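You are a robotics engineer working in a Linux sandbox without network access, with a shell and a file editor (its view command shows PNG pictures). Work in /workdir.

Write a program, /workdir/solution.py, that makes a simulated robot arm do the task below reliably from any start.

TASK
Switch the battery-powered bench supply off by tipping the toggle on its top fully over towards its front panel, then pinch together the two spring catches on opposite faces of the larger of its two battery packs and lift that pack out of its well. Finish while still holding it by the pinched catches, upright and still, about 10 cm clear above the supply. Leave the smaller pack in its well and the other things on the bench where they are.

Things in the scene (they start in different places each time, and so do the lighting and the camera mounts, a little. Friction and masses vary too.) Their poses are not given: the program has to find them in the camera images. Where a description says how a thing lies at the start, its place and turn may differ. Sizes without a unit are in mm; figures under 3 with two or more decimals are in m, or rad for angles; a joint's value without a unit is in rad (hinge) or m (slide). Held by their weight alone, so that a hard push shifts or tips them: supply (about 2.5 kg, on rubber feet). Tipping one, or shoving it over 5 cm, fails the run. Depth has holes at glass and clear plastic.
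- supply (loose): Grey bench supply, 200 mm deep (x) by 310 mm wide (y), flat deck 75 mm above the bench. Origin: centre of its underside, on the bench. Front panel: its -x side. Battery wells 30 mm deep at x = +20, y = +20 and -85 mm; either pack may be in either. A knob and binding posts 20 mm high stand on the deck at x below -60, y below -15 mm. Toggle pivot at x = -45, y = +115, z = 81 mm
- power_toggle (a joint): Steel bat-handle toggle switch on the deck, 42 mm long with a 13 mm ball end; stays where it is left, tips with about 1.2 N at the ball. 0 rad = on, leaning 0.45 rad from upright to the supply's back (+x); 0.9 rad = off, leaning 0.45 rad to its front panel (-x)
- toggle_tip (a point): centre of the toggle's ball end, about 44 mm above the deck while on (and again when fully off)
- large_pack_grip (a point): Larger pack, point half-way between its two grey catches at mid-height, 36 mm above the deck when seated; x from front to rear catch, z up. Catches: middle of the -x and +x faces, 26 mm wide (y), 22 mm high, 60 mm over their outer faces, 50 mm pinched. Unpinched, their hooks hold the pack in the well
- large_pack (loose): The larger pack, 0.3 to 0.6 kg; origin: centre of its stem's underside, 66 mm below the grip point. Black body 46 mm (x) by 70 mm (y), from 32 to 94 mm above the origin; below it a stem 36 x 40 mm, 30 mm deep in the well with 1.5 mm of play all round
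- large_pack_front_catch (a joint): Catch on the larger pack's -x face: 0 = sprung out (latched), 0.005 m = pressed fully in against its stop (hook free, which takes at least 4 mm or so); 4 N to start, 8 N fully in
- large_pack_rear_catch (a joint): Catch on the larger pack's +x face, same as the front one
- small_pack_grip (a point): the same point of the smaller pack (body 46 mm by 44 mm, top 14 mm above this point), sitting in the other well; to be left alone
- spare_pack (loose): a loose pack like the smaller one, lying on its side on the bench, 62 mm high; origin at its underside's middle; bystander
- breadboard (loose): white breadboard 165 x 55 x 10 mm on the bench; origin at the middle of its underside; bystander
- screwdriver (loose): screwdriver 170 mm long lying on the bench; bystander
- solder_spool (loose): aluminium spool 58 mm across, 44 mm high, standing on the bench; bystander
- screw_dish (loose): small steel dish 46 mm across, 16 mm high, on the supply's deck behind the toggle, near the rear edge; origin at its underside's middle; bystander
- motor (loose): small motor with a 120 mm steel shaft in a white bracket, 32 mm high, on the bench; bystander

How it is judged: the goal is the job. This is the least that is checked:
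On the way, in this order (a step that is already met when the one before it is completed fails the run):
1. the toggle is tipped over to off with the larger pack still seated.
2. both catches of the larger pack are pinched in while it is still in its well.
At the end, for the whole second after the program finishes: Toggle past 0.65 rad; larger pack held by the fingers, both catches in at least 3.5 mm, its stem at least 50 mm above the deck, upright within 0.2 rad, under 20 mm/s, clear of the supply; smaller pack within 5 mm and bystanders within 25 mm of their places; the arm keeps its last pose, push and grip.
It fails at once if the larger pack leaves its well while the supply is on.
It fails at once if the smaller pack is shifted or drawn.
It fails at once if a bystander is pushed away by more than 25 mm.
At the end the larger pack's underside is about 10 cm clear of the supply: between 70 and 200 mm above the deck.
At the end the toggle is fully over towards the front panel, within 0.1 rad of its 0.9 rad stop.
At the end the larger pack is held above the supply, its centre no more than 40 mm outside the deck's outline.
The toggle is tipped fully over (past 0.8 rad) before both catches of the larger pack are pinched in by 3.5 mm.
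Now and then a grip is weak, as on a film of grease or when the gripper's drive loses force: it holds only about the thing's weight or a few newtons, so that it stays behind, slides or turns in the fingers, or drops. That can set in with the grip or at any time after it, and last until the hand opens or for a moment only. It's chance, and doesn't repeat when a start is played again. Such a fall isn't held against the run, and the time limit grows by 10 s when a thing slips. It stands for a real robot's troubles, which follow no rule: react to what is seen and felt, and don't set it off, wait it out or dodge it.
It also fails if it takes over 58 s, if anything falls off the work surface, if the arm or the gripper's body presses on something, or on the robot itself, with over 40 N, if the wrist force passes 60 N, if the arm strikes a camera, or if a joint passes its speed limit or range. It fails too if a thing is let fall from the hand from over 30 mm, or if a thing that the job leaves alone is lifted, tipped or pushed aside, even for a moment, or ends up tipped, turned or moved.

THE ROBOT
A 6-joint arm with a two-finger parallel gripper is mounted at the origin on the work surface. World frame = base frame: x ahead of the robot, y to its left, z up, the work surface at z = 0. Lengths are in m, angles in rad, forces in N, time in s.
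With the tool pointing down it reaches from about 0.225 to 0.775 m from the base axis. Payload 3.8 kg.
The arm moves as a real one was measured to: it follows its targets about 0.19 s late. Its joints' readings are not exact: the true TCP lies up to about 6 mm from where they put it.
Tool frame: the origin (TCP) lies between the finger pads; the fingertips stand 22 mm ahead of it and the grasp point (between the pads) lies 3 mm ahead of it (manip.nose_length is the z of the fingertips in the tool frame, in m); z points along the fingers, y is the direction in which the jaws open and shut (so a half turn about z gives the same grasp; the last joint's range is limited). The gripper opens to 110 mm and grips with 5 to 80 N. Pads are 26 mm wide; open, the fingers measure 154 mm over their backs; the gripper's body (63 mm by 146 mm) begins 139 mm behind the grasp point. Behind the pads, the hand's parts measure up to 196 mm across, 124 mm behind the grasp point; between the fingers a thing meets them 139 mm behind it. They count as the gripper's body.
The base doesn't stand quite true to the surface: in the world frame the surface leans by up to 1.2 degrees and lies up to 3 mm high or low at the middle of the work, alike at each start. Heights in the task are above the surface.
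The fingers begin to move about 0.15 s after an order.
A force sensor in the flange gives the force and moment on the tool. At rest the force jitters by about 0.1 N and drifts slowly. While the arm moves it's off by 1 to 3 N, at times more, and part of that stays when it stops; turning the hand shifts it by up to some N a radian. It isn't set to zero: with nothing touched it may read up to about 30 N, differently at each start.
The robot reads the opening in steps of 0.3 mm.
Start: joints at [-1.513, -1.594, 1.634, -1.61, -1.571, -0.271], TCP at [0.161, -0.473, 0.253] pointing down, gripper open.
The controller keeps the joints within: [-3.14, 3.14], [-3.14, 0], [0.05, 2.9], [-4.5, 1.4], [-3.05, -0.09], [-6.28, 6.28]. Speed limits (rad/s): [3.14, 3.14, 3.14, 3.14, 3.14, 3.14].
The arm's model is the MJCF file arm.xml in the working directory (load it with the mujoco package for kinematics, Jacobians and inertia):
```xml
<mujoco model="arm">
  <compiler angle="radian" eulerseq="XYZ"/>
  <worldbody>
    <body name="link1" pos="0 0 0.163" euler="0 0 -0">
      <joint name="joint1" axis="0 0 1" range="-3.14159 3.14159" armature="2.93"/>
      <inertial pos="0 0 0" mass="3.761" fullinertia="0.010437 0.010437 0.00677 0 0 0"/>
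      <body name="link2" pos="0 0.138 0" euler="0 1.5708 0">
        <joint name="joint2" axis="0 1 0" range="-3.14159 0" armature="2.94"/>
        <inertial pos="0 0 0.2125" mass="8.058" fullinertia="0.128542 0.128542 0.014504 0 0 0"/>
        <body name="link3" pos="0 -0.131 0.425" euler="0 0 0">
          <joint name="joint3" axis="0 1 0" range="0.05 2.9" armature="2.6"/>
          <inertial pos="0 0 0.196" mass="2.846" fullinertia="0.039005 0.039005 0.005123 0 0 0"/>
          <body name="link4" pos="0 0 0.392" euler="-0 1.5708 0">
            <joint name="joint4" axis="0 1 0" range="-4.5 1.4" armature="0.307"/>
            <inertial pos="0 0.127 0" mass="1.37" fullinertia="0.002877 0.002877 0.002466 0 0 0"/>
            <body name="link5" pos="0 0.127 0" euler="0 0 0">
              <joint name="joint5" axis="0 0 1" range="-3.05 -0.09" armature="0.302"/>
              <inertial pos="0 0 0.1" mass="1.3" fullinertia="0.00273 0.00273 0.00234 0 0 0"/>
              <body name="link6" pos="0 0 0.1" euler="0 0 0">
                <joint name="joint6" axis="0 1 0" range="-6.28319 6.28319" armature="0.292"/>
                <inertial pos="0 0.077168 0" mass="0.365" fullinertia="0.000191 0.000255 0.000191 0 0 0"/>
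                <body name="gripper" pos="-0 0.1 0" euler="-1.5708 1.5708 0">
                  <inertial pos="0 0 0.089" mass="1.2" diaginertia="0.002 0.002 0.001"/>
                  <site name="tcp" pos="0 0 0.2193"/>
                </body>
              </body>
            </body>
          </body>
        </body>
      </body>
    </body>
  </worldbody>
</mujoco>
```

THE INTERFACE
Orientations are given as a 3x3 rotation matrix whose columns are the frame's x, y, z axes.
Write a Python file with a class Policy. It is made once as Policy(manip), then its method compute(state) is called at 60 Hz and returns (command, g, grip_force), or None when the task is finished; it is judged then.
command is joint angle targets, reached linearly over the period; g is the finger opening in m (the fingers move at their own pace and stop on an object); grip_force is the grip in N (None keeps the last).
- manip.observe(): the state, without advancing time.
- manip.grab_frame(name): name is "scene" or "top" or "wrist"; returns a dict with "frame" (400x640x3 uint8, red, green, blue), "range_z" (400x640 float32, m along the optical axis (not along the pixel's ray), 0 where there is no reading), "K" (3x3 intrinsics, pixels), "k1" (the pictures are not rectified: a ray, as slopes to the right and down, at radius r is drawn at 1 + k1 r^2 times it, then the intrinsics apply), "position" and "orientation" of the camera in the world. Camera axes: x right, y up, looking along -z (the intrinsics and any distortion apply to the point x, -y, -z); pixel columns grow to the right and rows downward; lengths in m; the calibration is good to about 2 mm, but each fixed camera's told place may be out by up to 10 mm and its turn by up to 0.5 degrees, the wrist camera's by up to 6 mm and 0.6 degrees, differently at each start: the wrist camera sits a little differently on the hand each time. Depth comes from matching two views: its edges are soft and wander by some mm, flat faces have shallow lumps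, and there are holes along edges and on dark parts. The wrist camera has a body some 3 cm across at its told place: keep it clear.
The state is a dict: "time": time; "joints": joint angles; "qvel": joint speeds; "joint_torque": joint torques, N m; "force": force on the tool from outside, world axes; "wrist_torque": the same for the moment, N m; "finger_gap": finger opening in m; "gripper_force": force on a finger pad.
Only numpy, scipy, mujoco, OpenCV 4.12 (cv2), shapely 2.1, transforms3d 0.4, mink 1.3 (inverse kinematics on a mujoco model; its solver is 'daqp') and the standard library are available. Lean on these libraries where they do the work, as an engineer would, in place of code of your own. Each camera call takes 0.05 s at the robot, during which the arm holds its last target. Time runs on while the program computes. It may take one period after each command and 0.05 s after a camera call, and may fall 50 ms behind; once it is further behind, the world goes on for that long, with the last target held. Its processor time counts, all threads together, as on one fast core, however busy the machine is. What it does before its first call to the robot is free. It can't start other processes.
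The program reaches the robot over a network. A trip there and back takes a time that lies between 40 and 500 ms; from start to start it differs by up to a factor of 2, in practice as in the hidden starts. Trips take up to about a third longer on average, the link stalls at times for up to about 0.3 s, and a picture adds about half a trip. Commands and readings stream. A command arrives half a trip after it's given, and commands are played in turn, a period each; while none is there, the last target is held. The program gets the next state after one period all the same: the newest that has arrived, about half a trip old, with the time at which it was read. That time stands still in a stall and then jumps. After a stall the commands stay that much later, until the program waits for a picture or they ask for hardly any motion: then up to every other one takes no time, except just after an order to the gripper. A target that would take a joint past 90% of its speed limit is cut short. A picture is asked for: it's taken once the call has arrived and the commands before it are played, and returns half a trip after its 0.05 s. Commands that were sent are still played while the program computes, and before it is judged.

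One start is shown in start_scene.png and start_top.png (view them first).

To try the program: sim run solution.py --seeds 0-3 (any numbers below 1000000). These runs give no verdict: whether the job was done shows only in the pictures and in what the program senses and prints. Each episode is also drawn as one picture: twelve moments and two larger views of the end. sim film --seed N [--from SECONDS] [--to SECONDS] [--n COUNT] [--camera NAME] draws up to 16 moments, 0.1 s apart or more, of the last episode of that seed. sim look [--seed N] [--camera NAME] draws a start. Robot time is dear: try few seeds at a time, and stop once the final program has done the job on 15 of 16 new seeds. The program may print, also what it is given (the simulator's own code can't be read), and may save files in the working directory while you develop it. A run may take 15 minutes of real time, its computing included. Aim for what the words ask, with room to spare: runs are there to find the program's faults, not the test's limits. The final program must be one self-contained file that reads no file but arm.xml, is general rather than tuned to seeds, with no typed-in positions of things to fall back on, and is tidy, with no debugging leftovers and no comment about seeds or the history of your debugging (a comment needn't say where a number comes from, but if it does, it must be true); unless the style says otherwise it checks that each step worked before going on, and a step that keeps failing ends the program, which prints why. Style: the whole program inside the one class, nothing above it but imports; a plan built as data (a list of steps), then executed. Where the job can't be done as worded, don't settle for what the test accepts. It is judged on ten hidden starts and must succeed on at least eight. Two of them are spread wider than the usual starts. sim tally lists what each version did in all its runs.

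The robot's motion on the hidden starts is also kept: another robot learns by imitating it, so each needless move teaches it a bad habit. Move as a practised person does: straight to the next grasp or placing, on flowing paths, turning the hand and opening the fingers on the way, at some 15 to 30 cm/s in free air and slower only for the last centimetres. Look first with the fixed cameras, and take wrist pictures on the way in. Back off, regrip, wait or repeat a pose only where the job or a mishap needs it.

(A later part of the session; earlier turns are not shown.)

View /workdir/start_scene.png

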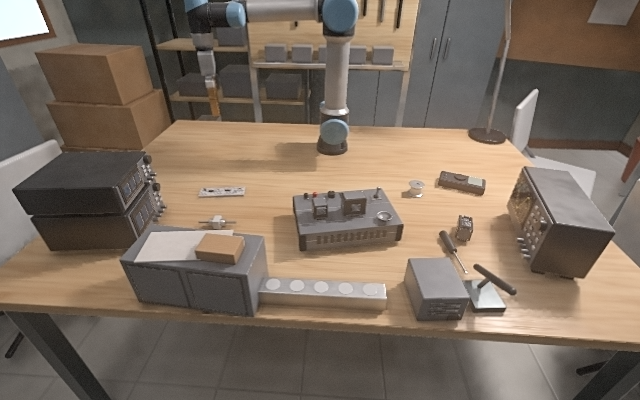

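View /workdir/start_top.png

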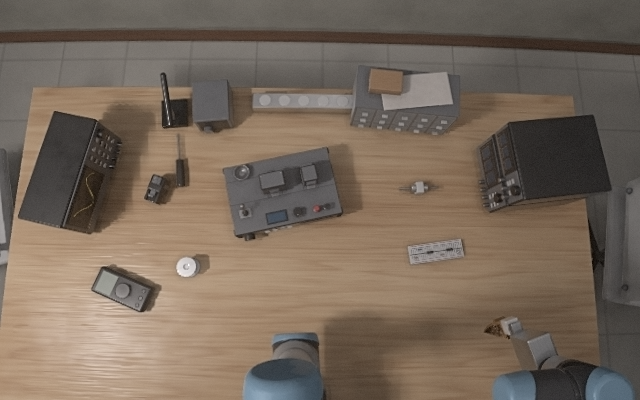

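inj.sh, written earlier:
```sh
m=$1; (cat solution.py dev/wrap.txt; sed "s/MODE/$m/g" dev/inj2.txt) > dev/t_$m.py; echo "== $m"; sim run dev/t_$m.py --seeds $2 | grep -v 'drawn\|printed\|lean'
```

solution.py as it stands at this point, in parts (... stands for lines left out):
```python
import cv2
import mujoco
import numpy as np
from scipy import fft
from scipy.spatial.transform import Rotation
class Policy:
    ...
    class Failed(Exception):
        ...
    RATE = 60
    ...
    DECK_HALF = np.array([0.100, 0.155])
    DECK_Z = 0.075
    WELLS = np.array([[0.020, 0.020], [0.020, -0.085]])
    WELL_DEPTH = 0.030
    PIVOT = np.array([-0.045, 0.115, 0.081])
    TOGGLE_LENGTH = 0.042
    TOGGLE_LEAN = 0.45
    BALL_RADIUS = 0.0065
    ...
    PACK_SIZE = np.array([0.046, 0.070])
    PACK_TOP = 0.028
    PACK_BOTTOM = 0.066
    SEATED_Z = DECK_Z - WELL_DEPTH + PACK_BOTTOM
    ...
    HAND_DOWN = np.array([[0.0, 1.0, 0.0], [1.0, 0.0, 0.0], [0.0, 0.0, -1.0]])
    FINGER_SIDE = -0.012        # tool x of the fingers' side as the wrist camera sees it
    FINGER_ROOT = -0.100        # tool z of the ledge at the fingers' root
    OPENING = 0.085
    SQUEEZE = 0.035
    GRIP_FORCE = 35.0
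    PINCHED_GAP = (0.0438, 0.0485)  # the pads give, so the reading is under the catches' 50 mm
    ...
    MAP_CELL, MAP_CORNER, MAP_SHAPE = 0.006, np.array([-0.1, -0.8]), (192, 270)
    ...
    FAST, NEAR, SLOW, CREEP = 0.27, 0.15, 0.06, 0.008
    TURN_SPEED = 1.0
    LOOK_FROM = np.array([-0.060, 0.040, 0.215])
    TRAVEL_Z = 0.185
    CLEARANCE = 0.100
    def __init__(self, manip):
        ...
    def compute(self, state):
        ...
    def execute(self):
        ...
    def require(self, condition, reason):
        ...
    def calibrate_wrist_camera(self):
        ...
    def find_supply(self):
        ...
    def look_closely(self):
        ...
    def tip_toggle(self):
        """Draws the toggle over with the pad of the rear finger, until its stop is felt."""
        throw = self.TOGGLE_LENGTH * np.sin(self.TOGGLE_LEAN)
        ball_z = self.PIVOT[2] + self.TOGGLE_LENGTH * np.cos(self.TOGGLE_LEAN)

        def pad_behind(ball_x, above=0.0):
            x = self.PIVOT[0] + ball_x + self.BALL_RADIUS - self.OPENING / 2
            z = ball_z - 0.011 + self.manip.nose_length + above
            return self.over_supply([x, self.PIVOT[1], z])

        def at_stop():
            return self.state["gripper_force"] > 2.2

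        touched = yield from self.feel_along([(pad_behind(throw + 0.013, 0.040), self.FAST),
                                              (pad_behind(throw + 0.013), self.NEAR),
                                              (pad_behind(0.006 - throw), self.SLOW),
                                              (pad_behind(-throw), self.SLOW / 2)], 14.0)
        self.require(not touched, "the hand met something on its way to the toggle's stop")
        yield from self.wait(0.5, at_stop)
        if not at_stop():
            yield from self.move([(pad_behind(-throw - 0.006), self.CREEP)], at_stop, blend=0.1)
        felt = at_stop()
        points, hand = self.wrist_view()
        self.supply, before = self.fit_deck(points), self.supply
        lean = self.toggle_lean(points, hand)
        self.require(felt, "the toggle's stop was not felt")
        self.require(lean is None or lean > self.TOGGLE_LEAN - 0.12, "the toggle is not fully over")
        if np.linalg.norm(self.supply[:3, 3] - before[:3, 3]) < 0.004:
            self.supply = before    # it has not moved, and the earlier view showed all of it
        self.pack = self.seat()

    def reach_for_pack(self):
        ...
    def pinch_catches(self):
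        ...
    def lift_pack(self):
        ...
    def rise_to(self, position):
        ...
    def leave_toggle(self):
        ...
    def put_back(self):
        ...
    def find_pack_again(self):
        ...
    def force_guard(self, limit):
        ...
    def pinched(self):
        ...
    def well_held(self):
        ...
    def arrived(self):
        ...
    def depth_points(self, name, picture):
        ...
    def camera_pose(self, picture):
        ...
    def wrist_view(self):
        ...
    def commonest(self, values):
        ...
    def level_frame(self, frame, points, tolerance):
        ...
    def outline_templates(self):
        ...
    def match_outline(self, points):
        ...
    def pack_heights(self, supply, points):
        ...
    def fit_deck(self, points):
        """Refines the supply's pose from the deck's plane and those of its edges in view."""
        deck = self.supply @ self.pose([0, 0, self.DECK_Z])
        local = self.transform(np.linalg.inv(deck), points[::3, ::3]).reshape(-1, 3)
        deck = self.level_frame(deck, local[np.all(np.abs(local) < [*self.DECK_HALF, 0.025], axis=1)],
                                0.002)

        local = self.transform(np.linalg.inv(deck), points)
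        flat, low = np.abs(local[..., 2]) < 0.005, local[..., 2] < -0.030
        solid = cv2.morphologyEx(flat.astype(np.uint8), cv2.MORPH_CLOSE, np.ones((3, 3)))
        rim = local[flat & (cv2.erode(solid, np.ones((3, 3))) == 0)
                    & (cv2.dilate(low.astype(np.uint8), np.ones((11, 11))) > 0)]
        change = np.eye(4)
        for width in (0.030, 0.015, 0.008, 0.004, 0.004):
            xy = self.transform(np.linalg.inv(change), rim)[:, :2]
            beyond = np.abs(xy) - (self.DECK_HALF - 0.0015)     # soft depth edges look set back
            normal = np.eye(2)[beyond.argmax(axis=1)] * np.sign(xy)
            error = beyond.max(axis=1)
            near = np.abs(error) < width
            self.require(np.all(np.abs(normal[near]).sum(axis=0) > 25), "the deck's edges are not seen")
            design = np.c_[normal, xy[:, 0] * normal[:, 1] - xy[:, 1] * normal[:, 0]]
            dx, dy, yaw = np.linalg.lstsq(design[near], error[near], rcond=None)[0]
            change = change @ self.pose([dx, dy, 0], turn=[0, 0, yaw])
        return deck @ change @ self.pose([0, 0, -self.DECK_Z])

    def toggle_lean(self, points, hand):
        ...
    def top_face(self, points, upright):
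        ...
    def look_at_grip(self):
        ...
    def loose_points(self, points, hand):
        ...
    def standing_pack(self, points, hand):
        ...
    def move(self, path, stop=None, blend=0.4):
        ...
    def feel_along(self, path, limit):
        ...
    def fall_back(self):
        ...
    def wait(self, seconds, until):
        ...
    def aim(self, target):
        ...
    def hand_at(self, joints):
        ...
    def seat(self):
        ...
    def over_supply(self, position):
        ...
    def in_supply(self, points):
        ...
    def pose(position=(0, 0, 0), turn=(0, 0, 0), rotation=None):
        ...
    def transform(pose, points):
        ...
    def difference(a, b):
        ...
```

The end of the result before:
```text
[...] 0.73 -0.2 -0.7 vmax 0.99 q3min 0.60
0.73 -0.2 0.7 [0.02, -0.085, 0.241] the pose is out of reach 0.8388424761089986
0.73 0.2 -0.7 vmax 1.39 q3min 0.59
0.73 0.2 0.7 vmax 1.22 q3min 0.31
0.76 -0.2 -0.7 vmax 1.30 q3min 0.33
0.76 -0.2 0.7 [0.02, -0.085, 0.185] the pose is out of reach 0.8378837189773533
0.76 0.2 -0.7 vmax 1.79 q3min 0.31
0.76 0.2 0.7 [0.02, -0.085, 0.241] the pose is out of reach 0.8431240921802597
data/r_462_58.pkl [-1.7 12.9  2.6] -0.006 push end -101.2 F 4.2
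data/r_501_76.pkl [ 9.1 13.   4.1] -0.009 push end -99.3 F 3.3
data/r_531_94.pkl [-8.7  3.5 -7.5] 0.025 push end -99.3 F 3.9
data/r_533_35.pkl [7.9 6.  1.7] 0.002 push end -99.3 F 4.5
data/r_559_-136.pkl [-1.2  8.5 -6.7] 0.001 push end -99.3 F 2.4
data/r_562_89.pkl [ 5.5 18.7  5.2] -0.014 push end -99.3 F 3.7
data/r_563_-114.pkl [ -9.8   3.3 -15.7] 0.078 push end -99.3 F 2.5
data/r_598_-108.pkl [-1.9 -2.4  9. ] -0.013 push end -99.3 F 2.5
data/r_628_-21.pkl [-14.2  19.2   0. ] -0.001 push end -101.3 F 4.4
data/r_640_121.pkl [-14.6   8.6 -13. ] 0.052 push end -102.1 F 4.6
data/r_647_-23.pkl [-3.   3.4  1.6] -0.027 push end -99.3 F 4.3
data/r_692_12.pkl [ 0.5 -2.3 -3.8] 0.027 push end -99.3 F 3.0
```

```bash
cd /workdir; python - <<'E'
s=open('solution.py').read()
def rep(a,b):
    global s
    assert s.count(a)==1,a
    s=s.replace(a,b)
rep('''        deck = self.level_frame(deck, local[np.all(np.abs(local) < [*self.DECK_HALF, 0.025], axis=1)],
                                0.002)
''','''        near_deck = np.all(np.abs(local) < [*self.DECK_HALF, 0.035], axis=1)
        deck = self.level_frame(deck, local[near_deck], 0.002)
''')
rep("(0.030, 0.015, 0.008, 0.004, 0.004)","(0.040, 0.030, 0.020, 0.012, 0.008, 0.004, 0.004)")
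rep("(pad_behind(-throw), self.SLOW / 2)], 14.0)","(pad_behind(-0.0005 - throw), self.SLOW / 2)], 14.0)")
rep("self.wait(0.5, at_stop)","self.wait(0.35, at_stop)")
rep("pad_behind(-throw - 0.006)","pad_behind(-0.006 - throw)")
open('solution.py','w').write(s)
E
cat > dev/stress.py <<'E'
import numpy as np,sys,pickle,glob
sys.path.insert(0,'.')
from solution import Policy
class M:
    nose_length=.022
    def grab_frame(s,n): return s.f
m=M();P=Policy(m);r=np.random.default_rng(1)
for p in sorted(glob.glob('data/r_*')):
    d=pickle.load(open(p,'rb'));P.mount,P.told_mount=d['mount'],d['told'];m.f=d['pics'][2][2];pts,h=P.wrist_view();e=[]
    for i in range(25):
        P.supply=d['S']@P.pose(r.uniform(-.027,.027,3),turn=r.uniform(-1,1,3)*[.025,.025,.11])
        try:e.append(P.difference(P.fit_deck(pts),d['S']))
        except P.Failed: e.append((9,9))
    print(p,np.round(np.max(e,0)*1000,1))
E
python dev/stress.py; cat solution.py
```

```text
data/r_462_58.pkl [0.  0.9]
data/r_501_76.pkl [0.1 1.4]
data/r_531_94.pkl [0.1 0.9]
data/r_533_35.pkl [0.1 1. ]
data/r_559_-136.pkl [0.  0.7]
data/r_562_89.pkl [0.  0.4]
data/r_563_-114.pkl [0.1 0.8]
data/r_598_-108.pkl [0.1 1. ]
data/r_628_-21.pkl [0.1 0.8]
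data/r_640_121.pkl [0.1 1.1]
data/r_647_-23.pkl [0.  0.6]
data/r_692_12.pkl [0.  0.6]
import cv2
import mujoco
import numpy as np
from scipy import fft
from scipy.spatial.transform import Rotation


class Policy:
    """Switches the bench supply off, then pinches its larger pack and lifts it out.

    Poses are 4x4 matrices; units are m, rad, N and s. The supply's frame is the task's.
    A pack's frame has its origin at the grip point. Each step of the plan is a generator
    that yields once per control period and raises Failed if its check does not pass.
    """

    class Failed(Exception):
        """A step did not have the effect it should have."""

    RATE = 60

    # The supply, in its own frame.
    DECK_HALF = np.array([0.100, 0.155])
    DECK_Z = 0.075
    WELLS = np.array([[0.020, 0.020], [0.020, -0.085]])
    WELL_DEPTH = 0.030
    PIVOT = np.array([-0.045, 0.115, 0.081])
    TOGGLE_LENGTH = 0.042
    TOGGLE_LEAN = 0.45
    BALL_RADIUS = 0.0065

    # The larger pack, about its grip point.
    PACK_SIZE = np.array([0.046, 0.070])
    PACK_TOP = 0.028
    PACK_BOTTOM = 0.066
    SEATED_Z = DECK_Z - WELL_DEPTH + PACK_BOTTOM

    # The hand. Its jaws close along the x of the supply or pack, the camera on the -y side.
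    HAND_DOWN = np.array([[0.0, 1.0, 0.0], [1.0, 0.0, 0.0], [0.0, 0.0, -1.0]])
    FINGER_SIDE = -0.012        # tool x of the fingers' side as the wrist camera sees it
    FINGER_ROOT = -0.100        # tool z of the ledge at the fingers' root
    OPENING = 0.085
    SQUEEZE = 0.035
    GRIP_FORCE = 35.0
    PINCHED_GAP = (0.0438, 0.0485)  # the pads give, so the reading is under the catches' 50 mm

    # The height map of the bench in which the supply is sought.
    MAP_CELL, MAP_CORNER, MAP_SHAPE = 0.006, np.array([-0.1, -0.8]), (192, 270)

    # Motion.
    FAST, NEAR, SLOW, CREEP = 0.27, 0.15, 0.06, 0.008
    TURN_SPEED = 1.0
    LOOK_FROM = np.array([-0.060, 0.040, 0.215])
    TRAVEL_Z = 0.185
    CLEARANCE = 0.100

    def __init__(self, manip):
        self.manip = manip
        self.model = mujoco.MjModel.from_xml_path("arm.xml")
        self.data = mujoco.MjData(self.model)
        self.random = np.random.default_rng(0)
        self.rays, self.templates = {}, self.outline_templates()
        self.state = self.joints = self.target = None
        self.opening, self.force = 0.110, self.GRIP_FORCE
        self.told_mount = self.mount = None     # the wrist camera in the tool frame
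        self.supply = self.well = self.pack = self.up = None
        self.in_hand = None                     # the pack in the tool frame

        # A step that fails runs its remedies; the plan then goes on from its "resume" step.
        regrip = dict(remedies=[self.put_back, self.find_pack_again], resume="reach")
        self.plan = [
            dict(name="calibrate", run=self.calibrate_wrist_camera, tries=3),
            dict(name="survey", run=self.find_supply, tries=3),
            dict(name="look", run=self.look_closely, tries=3),
            dict(name="switch off", run=self.tip_toggle, tries=3,
                 remedies=[self.leave_toggle], resume="look"),
            dict(name="reach", run=self.reach_for_pack, tries=3,
                 remedies=[self.find_pack_again]),
            dict(name="pinch", run=self.pinch_catches, tries=4, **regrip),
            dict(name="lift", run=self.lift_pack, tries=4, **regrip),
        ]
        self.runner = self.execute()

    # ------------------------------------------------------------------ running the plan

    def compute(self, state):
        self.state = state
        if self.joints is None:
            self.joints = np.array(state["joints"])
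            self.target = self.hand_at(self.joints)
        try:
            next(self.runner)
        except StopIteration:
            return None
        return self.joints.copy(), self.opening, self.force

    def execute(self):
        names = [step["name"] for step in self.plan]
        failures = dict.fromkeys(names, 0)
        index = 0
        while index < len(self.plan):
            step = self.plan[index]
            name = step["name"]
            try:
                yield from step["run"]()
                index += 1
                continue
            except self.Failed as reason:
                failures[name] += 1
                print(f"{self.state['time']:.1f} s: step '{name}' failed: {reason}")
            if failures[name] >= step["tries"]:
                print(f"Giving up: step '{name}' failed {failures[name]} times.")
                return
            try:
                for remedy in step.get("remedies", []):
                    yield from remedy()
            except self.Failed as reason:
                print(f"Giving up: no way to recover from step '{name}': {reason}")
                return
            index = names.index(step.get("resume", name))
        print("Done: the supply is off and the larger pack is held above it.")

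    def require(self, condition, reason):
        if not condition:
            raise self.Failed(reason)

    # ------------------------------------------------------------------ steps

    def calibrate_wrist_camera(self):
        """Finds the wrist camera's true place on the hand from its view of the open fingers."""
        picture = self.manip.grab_frame("wrist")
        self.told_mount = np.linalg.inv(self.target) @ self.camera_pose(picture)
        points = self.transform(self.told_mount, self.depth_points("wrist", picture))
        x, y, z = points[points[..., 2] < 0].T
        half = self.state["finger_gap"] / 2
        blade, across = z > -0.060, np.abs(x + 0.002) < 0.006
        dy = np.mean([self.commonest(y[blade & across & (np.abs(y - face) < 0.010)])
                      for face in (half, -half)])
        behind_pad = np.abs(y - dy) - half
        side = blade & (np.abs(behind_pad - 0.008) < 0.005) & (np.abs(x - self.FINGER_SIDE) < 0.012)
        dx = self.commonest(x[side]) - self.FINGER_SIDE
        root = ((np.abs(behind_pad - 0.006) < 0.004) & (np.abs(x - dx + 0.002) < 0.005)
                & (np.abs(z - self.FINGER_ROOT) < 0.012))
        dz = self.commonest(z[root]) - self.FINGER_ROOT
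        self.mount = self.pose([-dx, -dy, -dz]) @ self.told_mount
        yield

    def find_supply(self):
        """Finds the supply, its front and the larger pack's well in the top camera's depth."""
        picture = self.manip.grab_frame("top")
        points = self.transform(self.camera_pose(picture), self.depth_points("top", picture))
        points = points[np.hypot(points[..., 0], points[..., 1]) < 1.0]
        bench = self.level_frame(np.eye(4), points[np.abs(points[:, 2]) < 0.03][::8], 0.005)
        outline = bench @ self.match_outline(self.transform(np.linalg.inv(bench), points))
        frames = [outline, outline @ self.pose(turn=[0, 0, np.pi])]
        tops = [self.pack_heights(frame, points) for frame in frames]
        best = np.argmax([heights.min() for heights in tops])
        self.require(tops[best].min() > 0.030, "no supply with two packs in the top picture")
        self.supply, self.up = frames[best], bench[:3, 2]
        yield

    def look_closely(self):
        """Carries the hand towards the toggle and measures the supply on the way in."""
        self.opening = self.OPENING
        yield from self.move([(self.over_supply(self.LOOK_FROM), self.FAST)])
        points, _ = self.wrist_view()
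        self.supply = self.fit_deck(points)
        heights = self.pack_heights(self.supply, points)
        larger = self.SEATED_Z + self.PACK_TOP - self.DECK_Z
        self.require(abs(heights.max() - larger) < 0.006 and heights.min() < larger - 0.007,
                     "the two packs are not seen seated in their wells")
        self.well = self.WELLS[heights.argmax()]
        self.up = self.up + self.supply[:3, 2]      # the two cameras' estimates, averaged
        self.up /= np.linalg.norm(self.up)
        self.pack = self.seat()

    def tip_toggle(self):
        """Draws the toggle over with the pad of the rear finger, until its stop is felt."""
        throw = self.TOGGLE_LENGTH * np.sin(self.TOGGLE_LEAN)
        ball_z = self.PIVOT[2] + self.TOGGLE_LENGTH * np.cos(self.TOGGLE_LEAN)

        def pad_behind(ball_x, above=0.0):
            x = self.PIVOT[0] + ball_x + self.BALL_RADIUS - self.OPENING / 2
            z = ball_z - 0.011 + self.manip.nose_length + above
            return self.over_supply([x, self.PIVOT[1], z])

        def at_stop():
            return self.state["gripper_force"] > 2.2

        touched = yield from self.feel_along([(pad_behind(throw + 0.013, 0.040), self.FAST),
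                                              (pad_behind(throw + 0.013), self.NEAR),
                                              (pad_behind(0.006 - throw), self.SLOW),
                                              (pad_behind(-0.0005 - throw), self.SLOW / 2)], 14.0)
        self.require(not touched, "the hand met something on its way to the toggle's stop")
        yield from self.wait(0.35, at_stop)
        if not at_stop():
            yield from self.move([(pad_behind(-0.006 - throw), self.CREEP)], at_stop, blend=0.1)
        felt = at_stop()
        points, hand = self.wrist_view()
        self.supply, before = self.fit_deck(points), self.supply
        lean = self.toggle_lean(points, hand)
        self.require(felt, "the toggle's stop was not felt")
        self.require(lean is None or lean > self.TOGGLE_LEAN - 0.12, "the toggle is not fully over")
        if np.linalg.norm(self.supply[:3, 3] - before[:3, 3]) < 0.004:
            self.supply = before    # it has not moved, and the earlier view showed all of it
        self.pack = self.seat()

    def reach_for_pack(self):
        """Swings over to the pack and lowers the open fingers on either side of its catches."""
        self.opening = self.OPENING
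        grasp = self.pack @ self.pose(rotation=self.HAND_DOWN)
        above = grasp @ self.pose([0, 0, self.SEATED_Z - self.TRAVEL_Z])
        path = [(grasp @ self.pose([0, 0, -0.015]), self.NEAR), (grasp, self.SLOW)]
        offset = np.linalg.inv(grasp) @ self.target
        if np.hypot(*offset[:2, 3]) > 0.008 or self.difference(grasp, self.target)[1] > 0.15:
            path.insert(0, (above, self.FAST))
            x, y, z = self.in_supply(self.target[:3, 3])
            if z < self.TRAVEL_Z - 0.010:   # ease off the toggle, then rise clear of the packs
                path[:0] = [(self.over_supply([x + 0.005, y, z + 0.003]), self.SLOW),
                            (self.over_supply([x + 0.015, y, self.TRAVEL_Z]), self.FAST)]
        elif offset[2, 3] > -0.015:
            del path[0]
        touched = yield from self.feel_along(path, 25.0)
        self.require(not touched, "the hand met something on its way to the pack")

    def pinch_catches(self):
        """Closes on the catches, and checks by the gap and by sight that both are pressed in."""
        for self.opening in np.linspace(self.OPENING, self.SQUEEZE, int(0.4 * self.RATE)):
            yield
        yield from self.wait(1.0, self.pinched)
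        yield from self.look_at_grip()
        self.require(self.pinched(),
                     f"the catches are not pinched (gap {1000 * self.state['finger_gap']:.1f} mm)")
        self.require(self.well_held(), "the pads are not on the middle of the catches")

    def lift_pack(self):
        """Draws the pack straight up, and checks at rest that it is steady in the fingers."""
        x, y, z = self.in_supply(self.pack[:3, 3])
        rise = self.DECK_Z + self.CLEARANCE + self.PACK_BOTTOM - z
        facing = self.supply[:3, :3].T @ self.pack[:3, 0]
        upright = self.supply @ self.pose([x, y, z], turn=[0, 0, np.arctan2(facing[1], facing[0])])
        goal = self.pose(rise * self.up) @ upright
        path = [(self.pose(0.020 * self.up) @ self.target, self.SLOW),
                (goal @ self.pose(rotation=self.HAND_DOWN), self.NEAR)]
        snagged = self.force_guard(22.0)
        for _ in range(2):
            before = self.in_hand
            stopped = yield from self.move(path, lambda: snagged() or not self.pinched())
            if snagged():
                yield from self.fall_back()
                raise self.Failed("the pack snagged")
            yield from self.wait(1.0, lambda: self.arrived() or not self.pinched())
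            yield from self.look_at_grip()
            self.require(self.well_held(), "the pack slipped in the fingers")
            sank = self.in_hand[2, 3] - before[2, 3]
            if not stopped and sank < 0.001 and self.difference(before, self.in_hand)[1] < 0.04:
                return
            # The grip gave a little but holds again: finish the lift with the pack as it sits now.
            path = [(goal @ np.linalg.inv(self.in_hand), self.NEAR)]
        raise self.Failed("the pack keeps sliding in the fingers")

    # ------------------------------------------------------------------ remedies

    def rise_to(self, position):
        """Raises the hand clear of everything on the deck and takes it to a place to look from."""
        lacking = max(0.0, position[2] - self.in_supply(self.target[:3, 3])[2])
        yield from self.move([(self.pose(lacking * self.up) @ self.target, self.NEAR),
                              (self.over_supply(position), self.NEAR)])

    def leave_toggle(self):
        yield from self.rise_to(self.LOOK_FROM)

    def put_back(self):
        """If the pack is still in the fingers, lowers it to where it came from; then lets go."""
        if self.in_hand is None:
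            yield from self.look_at_grip()
        in_well = self.difference(self.pack, self.seat())[0] < self.WELL_DEPTH - 0.005
        if in_well:     # with their catches out, the hooks stop the stem about half-way in
            rest = self.seat() @ self.pose([0, 0, 0.020])
            touch = self.seat() @ self.pose([0, 0, self.WELL_DEPTH])
        else:
            rest, touch = self.pack @ self.pose([0, 0, -0.003]), self.pack
        for pose, margin, speed in ((touch, 0.025, self.FAST), (touch, 0.004, self.SLOW),
                                    (rest, 0.0, 2 * self.CREEP)):
            if self.in_hand is None or self.state["gripper_force"] < 0.5:
                break
            goal = pose @ self.pose([0, 0, margin]) @ np.linalg.inv(self.in_hand)
            if (self.target - goal)[:3, 3] @ self.up < 0:
                continue
            if (yield from self.feel_along([(goal, speed)], 10.0)):
                break
            yield from self.wait(0.5, self.arrived)
            if speed == self.FAST:
                yield from self.look_at_grip()
        self.opening, self.in_hand = self.OPENING, None
        yield from self.wait(1.5, lambda: self.state["finger_gap"] > self.OPENING - 0.002)
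< truncated lines 308-349 >
... (columns - K[0, 2]) / K[0, 0], (rows - K[1, 2]) / K[1, 1]
            drawn, stretch = float(picture["k1"]) * (x * x + y * y), 1.0
            for _ in range(5):
                stretch = 1 + drawn / stretch ** 2
            self.rays[name] = np.dstack([x / stretch, -y / stretch, -np.ones_like(x)])
        return self.rays[name] * np.where(depth > 0, depth, np.float32("nan"))[..., None]

    def camera_pose(self, picture):
        return self.pose(picture["position"], rotation=picture["orientation"])

    def wrist_view(self):
        """Takes a wrist picture. Returns its points and the hand's pose, both in the world."""
        picture = self.manip.grab_frame("wrist")
        hand = self.camera_pose(picture) @ np.linalg.inv(self.told_mount)
        return self.transform(hand @ self.mount, self.depth_points("wrist", picture)), hand

    def commonest(self, values):
        """The centre of the densest cluster among measurements of a flat face."""
        self.require(len(values) > 30, "the fingers are not seen in the wrist picture")
        counts, edges = np.histogram(values, np.arange(values.min(), values.max() + 0.002, 0.001))
        centre = edges[counts.argmax()] + 0.0005
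        for _ in range(5):
            centre = values[np.abs(values - centre) < 0.0015].mean()
        return centre

    def level_frame(self, frame, points, tolerance):
        """Moves and tilts a frame so that its xy plane fits most of the points, given in it."""
        self.require(len(points) > 100, "a flat surface is not where it should be")
        design = np.c_[points[:, :2], np.ones(len(points))]
        error = points[:, 2] - np.median(points[:, 2])
        for width in (4, 2, 1, 1):
            keep = np.abs(error) < width * tolerance
            plane = np.linalg.lstsq(design[keep], points[keep, 2], rcond=None)[0]
            error = points[:, 2] - design @ plane
        return frame @ self.pose([0, 0, plane[2]], turn=[plane[1], -plane[0], 0])

    def outline_templates(self):
        """For each yaw, the spectrum of a map that is +1 on a deck and -1 in a band around it."""
        x, y = np.meshgrid(*(fft.fftfreq(n) * n * self.MAP_CELL for n in self.MAP_SHAPE), indexing="ij")
        templates = []
        for yaw in np.radians(np.arange(0, 180, 3)):
            c, s = np.cos(yaw), np.sin(yaw)
            beyond = np.maximum(np.abs(c * x + s * y) - self.DECK_HALF[0],
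                                np.abs(c * y - s * x) - self.DECK_HALF[1])
            template = np.clip(-beyond / self.MAP_CELL, -1, 1) * (beyond < 0.020)
            templates.append((yaw, fft.rfft2(template.astype(np.float32))))
        return templates

    def match_outline(self, points):
        """Where on the bench a deck-sized, deck-high rectangle fits best, up to a half turn."""
        cells = np.round((points[:, :2] - self.MAP_CORNER) / self.MAP_CELL).astype(int)
        inside = np.all((cells >= 0) & (cells < self.MAP_SHAPE), axis=1)
        cells, z = cells[inside], points[inside, 2]
        evidence = np.zeros(self.MAP_SHAPE, np.float32)
        evidence[tuple(cells[z < self.DECK_Z - 0.025].T)] = -1
        evidence[tuple(cells[np.abs(z - self.DECK_Z) < 0.012].T)] = 1
        spectrum = fft.rfft2(evidence)
        matches = []
        for yaw, template in self.templates:
            _, score, _, (column, row) = cv2.minMaxLoc(fft.irfft2(spectrum * template))
            matches.append((score, row, column, yaw))
        _, *cell, yaw = max(matches)
        return self.pose([*(self.MAP_CORNER + self.MAP_CELL * np.array(cell)), 0], turn=[0, 0, yaw])

    def pack_heights(self, supply, points):
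        """The height above the deck of whatever is over each well."""
        points = self.transform(np.linalg.inv(supply), points.reshape(-1, 3)[::3])
        x, y, z = points[points[:, 2] < self.DECK_Z + 0.090].T
        tops = [z[np.hypot(x - well[0], y - well[1]) < 0.015] for well in self.WELLS]
        return np.array([np.median(top) - self.DECK_Z if len(top) > 10 else 0.0 for top in tops])

    def fit_deck(self, points):
        """Refines the supply's pose from the deck's plane and those of its edges in view."""
        deck = self.supply @ self.pose([0, 0, self.DECK_Z])
        local = self.transform(np.linalg.inv(deck), points[::3, ::3]).reshape(-1, 3)
        near_deck = np.all(np.abs(local) < [*self.DECK_HALF, 0.035], axis=1)
        deck = self.level_frame(deck, local[near_deck], 0.002)

        local = self.transform(np.linalg.inv(deck), points)
        flat, low = np.abs(local[..., 2]) < 0.005, local[..., 2] < -0.030
        solid = cv2.morphologyEx(flat.astype(np.uint8), cv2.MORPH_CLOSE, np.ones((3, 3)))
        rim = local[flat & (cv2.erode(solid, np.ones((3, 3))) == 0)
                    & (cv2.dilate(low.astype(np.uint8), np.ones((11, 11))) > 0)]
        change = np.eye(4)
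        for width in (0.040, 0.030, 0.020, 0.012, 0.008, 0.004, 0.004):
            xy = self.transform(np.linalg.inv(change), rim)[:, :2]
            beyond = np.abs(xy) - (self.DECK_HALF - 0.0015)     # soft depth edges look set back
            normal = np.eye(2)[beyond.argmax(axis=1)] * np.sign(xy)
            error = beyond.max(axis=1)
            near = np.abs(error) < width
            self.require(np.all(np.abs(normal[near]).sum(axis=0) > 25), "the deck's edges are not seen")
            design = np.c_[normal, xy[:, 0] * normal[:, 1] - xy[:, 1] * normal[:, 0]]
            dx, dy, yaw = np.linalg.lstsq(design[near], error[near], rcond=None)[0]
            change = change @ self.pose([dx, dy, 0], turn=[0, 0, yaw])
        return deck @ change @ self.pose([0, 0, -self.DECK_Z])

    def toggle_lean(self, points, hand):
        """The toggle's lean towards the front panel, or None if its ball is not seen."""
        across = self.transform(np.linalg.inv(hand), points)[..., 1]
        points = self.in_supply(points[np.abs(across) < self.OPENING / 2 - 0.002]) - self.PIVOT
        x, y, z = points.T
        ball = points[(np.abs(y) < 0.012) & (z > 0.040) & (np.hypot(x, z) < self.TOGGLE_LENGTH + 0.010)]
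        if len(ball) < 15:
            return None
        cap = np.median(ball, axis=0)
        sight = cap + self.PIVOT - self.in_supply((hand @ self.mount)[:3, 3])
        centre = cap + 0.8 * self.BALL_RADIUS * sight / np.linalg.norm(sight)
        return np.arctan2(-centre[0], centre[2])

    def top_face(self, points, upright):
        """The biggest flat face among the points that looks roughly up in the given frame.

        Returns a frame on its centre, x along its shorter side, and its size (zero if none).
        """
        nothing = upright, np.zeros(2)
        if len(points) < 150:
            return nothing
        points = self.transform(np.linalg.inv(upright), points)
        sample = points[self.random.integers(len(points), size=600)]
        a, b, c = sample.reshape(3, -1, 3)
        normals = np.cross(b - a, c - a)
        normals /= np.linalg.norm(normals, axis=1, keepdims=True) + 1e-12
        offsets = np.sum(normals * a, axis=1)
        votes = np.sum(np.abs(sample @ normals.T - offsets) < 0.0015, axis=0)
        best = np.argmax(votes * (np.abs(normals[:, 2]) > 0.7))
        normal, centre = normals[best], a[best]
        for _ in range(3):
            face = points[np.abs((points - centre) @ normal) < 0.002]
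            if len(face) < 150:
                return nothing
            centre = face.mean(axis=0)
            normal = np.linalg.eigh(np.cov(face.T))[1][:, 0]
        tilt = Rotation.align_vectors([normal * np.sign(normal[2])], [[0, 0, 1]])[0]
        frame = self.pose(centre, rotation=tilt.as_matrix())

        cell = 0.001
        cells = np.round(self.transform(np.linalg.inv(frame), face)[:, :2] / cell).astype(int)
        corner = cells.min(axis=0) - 5
        image = np.zeros(np.ptp(cells, axis=0)[::-1] + 11, np.uint8)
        image[tuple((cells - corner).T[::-1])] = 1
        image = cv2.morphologyEx(image, cv2.MORPH_CLOSE, np.ones((4, 4)))
        image = cv2.morphologyEx(image, cv2.MORPH_OPEN, np.ones((9, 9)))
        contours = cv2.findContours(image, cv2.RETR_EXTERNAL, cv2.CHAIN_APPROX_SIMPLE)[0]
        if not contours:
            return nothing
        middle, size, degrees = cv2.minAreaRect(max(contours, key=cv2.contourArea))
        yaw = np.radians((degrees + 90 * (size[0] > size[1]) + 90) % 180 - 90)
        frame = frame @ self.pose([*((middle + corner) * cell), 0], turn=[0, 0, yaw])
        return upright @ frame, np.sort(size) * cell

    def look_at_grip(self):
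        """Measures the pack's pose in the tool frame; None if it is not between the fingers."""
        points, hand = self.wrist_view()
        x, y, z = cv2.split(self.transform(np.linalg.inv(hand), points))
        between = (np.abs(x) < 0.060) & (np.abs(y) < 0.020) & (np.abs(z + 0.018) < 0.042)
        face, size = self.top_face(points[between], hand @ self.pose(rotation=self.HAND_DOWN.T))
        self.in_hand = None
        if abs(size[1] - self.PACK_SIZE[1]) < 0.012:
            # The pads square the pack up and centre it, so only its slide and its tilt are free.
            pack = np.linalg.inv(hand) @ face @ self.pose([0, 0, -self.PACK_TOP])
            tilt = np.arctan2(-pack[0, 2], -pack[2, 2])
            self.in_hand = (self.pose([pack[0, 3], 0, pack[2, 3]], turn=[0, tilt, 0])
                            @ self.pose(rotation=self.HAND_DOWN.T))
        yield

    def loose_points(self, points, hand):
        """The points over and around the supply that are not the hand, deck or smaller pack."""
        tool = self.transform(np.linalg.inv(hand), points)
        finger = (tool[..., 2] < -0.070) | (
            (tool[..., 2] < self.manip.nose_length + 0.010) & (np.abs(tool[..., 0]) < 0.020)
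            & (np.abs(tool[..., 1]) > self.state["finger_gap"] / 2 - 0.005))
        x, y, z = cv2.split(self.in_supply(points))
        other = max(self.WELLS, key=lambda well: np.linalg.norm(well - self.well))
        smaller = (np.abs(x - other[0]) < 0.034) & (np.abs(y - other[1]) < 0.026) & (z < 0.131)
        on_deck = (np.abs(x) < self.DECK_HALF[0] + 0.03) & (np.abs(y) < self.DECK_HALF[1] + 0.03)
        return points[on_deck & (z > self.DECK_Z + 0.028) & ~finger & ~smaller]

    def standing_pack(self, points, hand):
        """The pose of the larger pack if it is seen standing, in its well or not; else None."""
        face, size = self.top_face(self.loose_points(points, hand), self.supply)
        if np.any(np.abs(size + 0.002 - self.PACK_SIZE) > 0.007) or face[:3, 2] @ self.up < 0.9:
            return None
        return face @ self.pose([0, 0, -self.PACK_TOP])

    # ------------------------------------------------------------------ moving

    def move(self, path, stop=None, blend=0.4):
        """Follows (pose, speed) legs with rounded corners. Returns whether stop() cut it short."""
        poses = [self.target] + [pose for pose, _ in path]
        start = Rotation.from_matrix(self.target[:3, :3])
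        knots = np.array([[*pose[:3, 3], *(Rotation.from_matrix(pose[:3, :3]) * start.inv()).as_rotvec()]
                          for pose in poses])
        legs = np.diff(knots, axis=0)
        durations = np.maximum(np.linalg.norm(legs[:, :3], axis=1) / [speed for _, speed in path],
                               np.linalg.norm(legs[:, 3:], axis=1) / self.TURN_SPEED)
        times = np.r_[0, np.cumsum(durations)] * self.RATE
        window = np.hanning(int(blend * self.RATE) + 2)[1:-1]
        ticks = np.arange(2 - len(window), np.ceil(times[-1]) + len(window))
        samples = [np.convolve(np.interp(ticks, times, column), window / window.sum(), "valid")
                   for column in knots.T]
        for sample in np.transpose(samples):
            if stop is not None and stop():
                return True
            self.aim(self.pose(sample[:3], rotation=(Rotation.from_rotvec(sample[3:]) * start).as_matrix()))
            yield
        return False

    def feel_along(self, path, limit):
        """Moves, but falls back if the hand meets a force over the limit. Returns whether it did."""
        touched = yield from self.move(path, self.force_guard(limit))
        if touched:
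            yield from self.fall_back()
        return touched

    def fall_back(self):
        """Withdraws the target, which runs ahead of the arm, to where the hand really is."""
        yield from self.move([(self.hand_at(self.state["joints"]), self.FAST)], blend=0.1)

    def wait(self, seconds, until):
        for _ in range(int(seconds * self.RATE)):
            if until():
                return
            yield

    def aim(self, target):
        """Sets the joint targets for a hand pose close to the last one."""
        joints, jacobian = self.joints, np.zeros((6, 6))
        for _ in range(2):
            hand = self.hand_at(joints)
            mujoco.mj_comPos(self.model, self.data)
            mujoco.mj_jacSite(self.model, self.data, jacobian[:3], jacobian[3:], 0)
            error = np.r_[target[:3, 3] - hand[:3, 3],
                          Rotation.from_matrix(target[:3, :3] @ hand[:3, :3].T).as_rotvec()]
            joints = joints + np.linalg.solve(jacobian.T @ jacobian + 1e-6 * np.eye(6), jacobian.T @ error)
        low, high = self.model.jnt_range.T
        self.require(np.all((joints > low + 0.03) & (joints < high - 0.03))
                     and np.abs(joints - self.joints).max() * self.RATE < 2.6, "the pose is out of reach")
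        self.joints, self.target = joints, target

    def hand_at(self, joints):
        self.data.qpos[:] = joints
        mujoco.mj_kinematics(self.model, self.data)
        return self.pose(self.data.site_xpos[0], rotation=self.data.site_xmat[0].reshape(3, 3))

    # ------------------------------------------------------------------ frames

    def seat(self):
        """The pose of the larger pack when it is seated in its well."""
        return self.supply @ self.pose([*self.well, self.SEATED_Z])

    def over_supply(self, position):
        """The pose of the hand, pointing down, at a position in the supply's frame."""
        return self.supply @ self.pose(position, rotation=self.HAND_DOWN)

    def in_supply(self, points):
        return self.transform(np.linalg.inv(self.supply), points)

    @staticmethod
    def pose(position=(0, 0, 0), turn=(0, 0, 0), rotation=None):
        matrix = np.eye(4)
        matrix[:3, :3] = Rotation.from_rotvec(turn).as_matrix() if rotation is None else rotation
        matrix[:3, 3] = position
        return matrix

    @staticmethod
    def transform(pose, points):
        if points.size == 0:
            return points
        return cv2.transform(points.reshape(1, -1, 3), pose[:3]).reshape(points.shape)

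    @staticmethod
    def difference(a, b):
        """The distance and the angle between two poses."""
        return (np.linalg.norm(a[:3, 3] - b[:3, 3]),
                Rotation.from_matrix(a[:3, :3].T @ b[:3, :3]).magnitude())
```

```bash
cd /workdir; python - <<'E'
s=open('solution.py').read()
def rep(a,b):
    global s
    assert s.count(a)==1,a
    s=s.replace(a,b)
rep("Finds the supply, its front and the larger pack's well in the top camera's depth.","Finds the supply in the top camera's depth; the packs' places tell front from back.")
rep('''        for pose, margin, speed in ((touch, 0.025, self.FAST), (touch, 0.004, self.SLOW),
                                    (rest, 0.0, 2 * self.CREEP)):
''','''        stages = [(touch @ self.pose([0, 0, 0.025]), self.FAST, True),
                  (touch @ self.pose([0, 0, 0.004]), self.SLOW, False),
                  (rest, 2 * self.CREEP, False)]
        for pack, speed, look_again in stages:
''')
rep("goal = pose @ self.pose([0, 0, margin]) @ np.linalg.inv(self.in_hand)","goal = pack @ np.linalg.inv(self.in_hand)")
rep("            if speed == self.FAST:\n","            if look_again:\n")
rep("                continue\n            if (yield","                continue    # it is lower than this already\n            if (yield")
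rep('''        self.supply = self.well = self.pack = self.up = None
''','''        self.supply = self.pack = None          # in the world
        self.well = self.up = None              # the larger pack's well; the bench's normal
''')
open('solution.py','w').write(s)
E
sed -i "s/if mode=='slide': return (q,.0595,f) if s.n<10 else r/if mode=='slide': return (q,.0605,f) if s.n<13 else r/" dev/inj2.txt
bash dev/inj.sh slide 30-31; bash dev/inj.sh fade 32; bash dev/inj.sh late 33-35
```

```text
== slide
seed 30: ran (18.32 s)
  peaks (forces smoothed over 0.04 s; joint_speed as a share of its limit): {'wrist_N': 59.73, 'joint_speed': 0.27}
    held (array([0.3, 0. , 0.9]), -0.007) gap 45.3 F 35 t 8.1167 z 111
    held (array([0.3, 0. , 0.9]), -0.004) gap 55.7 F 5 t 9.6 z 236
    9.8 s: step 'lift' failed: the pack slipped in the fingers
    held (array([ 0.2,  0. , 47.6]), -0.022) gap 34.9 F 29 t 10.975 z 167
    standing (array([  5.9,  19.2, 129.6]), array([-0.28 , -0.015,  0.016]))
    12.9 s: step 'reach' failed: the hand met something on its way to the pack
    standing (array([ 21.8,  19.3, 126.4]), array([ 0.005, -0.006,  0.   ]))
    held (array([0.6, 0. , 0.8]), 0.003) gap 45.3 F 35 t 14.875 z 126
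    held (array([0.1, 0. , 0.8]), 0.003) gap 45.3 F 35 t 16.6917 z 241
    Done: the supply is off and the larger pack is held above it.
    /workdir/data/islide_581_24.pkl yaw 0.05 [0.02 0.02]
seed 31: ran (15.05 s)
  peaks (forces smoothed over 0.04 s; joint_speed as a share of its limit): {'wrist_N': 17.73, 'joint_speed': 0.25}
    held (array([ 1.8,  0. , -1.6]), -0.006) gap 45.3 F 35 t 7.4917 z 111
    held (array([ 1.4,  0. , 23.3]), 0.013) gap 45.0 F 35 t 9.1333 z 241
    9.5 s: step 'lift' failed: the pack slipped in the fingers
    held (array([ 2.1,  0. , 23.4]), 0.015) gap 45.0 F 35 t 10.2833 z 189
    standing None
    standing None
    Giving up: no way to recover from step 'lift': the larger pack is not seen standing upright
    /workdir/data/islide_571_-186.pkl yaw -0.03 [ 0.02  -0.085]
2 run
== fade
seed 32: ran (15.57 s)
  peaks (forces smoothed over 0.04 s; joint_speed as a share of its limit): {'wrist_N': 11.38, 'joint_speed': 0.26}
    held (array([1.5, 0. , 0. ]), -0.007) gap 45.3 F 35 t 8.4583 z 111
    held (array([1.7, 0. , 0.9]), -0.004) gap 57.1 F 5 t 9.7917 z 202
    10.0 s: step 'lift' failed: the pack slipped in the fingers
    held (array([1.9, 0. , 0.9]), -0.002) gap 56.2 F 5 t 10.65 z 167
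    standing None
    standing None
    Giving up: no way to recover from step 'lift': the larger pack is not seen standing upright
    /workdir/data/ifade_630_-87.pkl yaw -0.12 [0.02 0.02]
1 run
== late
seed 33: ran (16.39 s)
  peaks (forces smoothed over 0.04 s; joint_speed as a share of its limit): {'wrist_N': 9.36, 'joint_speed': 0.33}
    held (array([ 1.9,  0. , -0.4]), -0.005) gap 45.3 F 35 t 8.7083 z 111
    held (array([1.9, 0. , 2.3]), -0.005) gap 65.5 F 0 t 10.5667 z 241
    10.8 s: step 'lift' failed: the pack slipped in the fingers
    standing (array([ 23.3, -80.4, 126.9]), array([ 0.005,  0.043, -0.   ]))
    held (array([-2.1,  0. , -0.5]), -0.046) gap 45.3 F 35 t 13.0833 z 127
    held (array([-2.2,  0. , -0.5]), -0.048) gap 45.3 F 35 t 14.8083 z 241
    Done: the supply is off and the larger pack is held above it.
    /workdir/data/ilate_490_119.pkl yaw -0.16 [ 0.02  -0.085]
seed 34: ran (16.15 s)
  peaks (forces smoothed over 0.04 s; joint_speed as a share of its limit): {'wrist_N': 11.11, 'joint_speed': 0.29}
    held (array([ 0.3,  0. , -0.8]), -0.005) gap 45.3 F 35 t 8.05 z 111
    held (array([ 0.4,  0. , 24.7]), -0.005) gap 65.8 F 0 t 9.9417 z 241
    10.2 s: step 'lift' failed: the pack slipped in the fingers
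    standing (array([ 23.4,  20.4, 128.1]), array([ 0.001, -0.003,  0.   ]))
    held (array([0.6, 0. , 0.7]), -0.003) gap 45.3 F 35 t 12.725 z 128
    held (array([-0. ,  0. ,  0.6]), -0.002) gap 45.3 F 35 t 14.5167 z 241
    Done: the supply is off and the larger pack is held above it.
    /workdir/data/ilate_489_68.pkl yaw 0.09 [0.02 0.02]
seed 35: ran (12.9 s)
  peaks (forces smoothed over 0.04 s; joint_speed as a share of its limit): {'wrist_N': 9.21, 'joint_speed': 0.26}
    held (array([ 0. ,  0. , -0.3]), -0.006) gap 45.3 F 35 t 7.85 z 111
    held (array([-0.3,  0. , 14.8]), -0.005) gap 65.8 F 0 t 9.7167 z 241
    10.0 s: step 'lift' failed: the pack slipped in the fingers
    standing None
    standing None
    Giving up: no way to recover from step 'lift': the larger pack is not seen standing upright
    /workdir/data/ilate_484_14.pkl yaw 0.27 [0.02 0.02]
3 run
```

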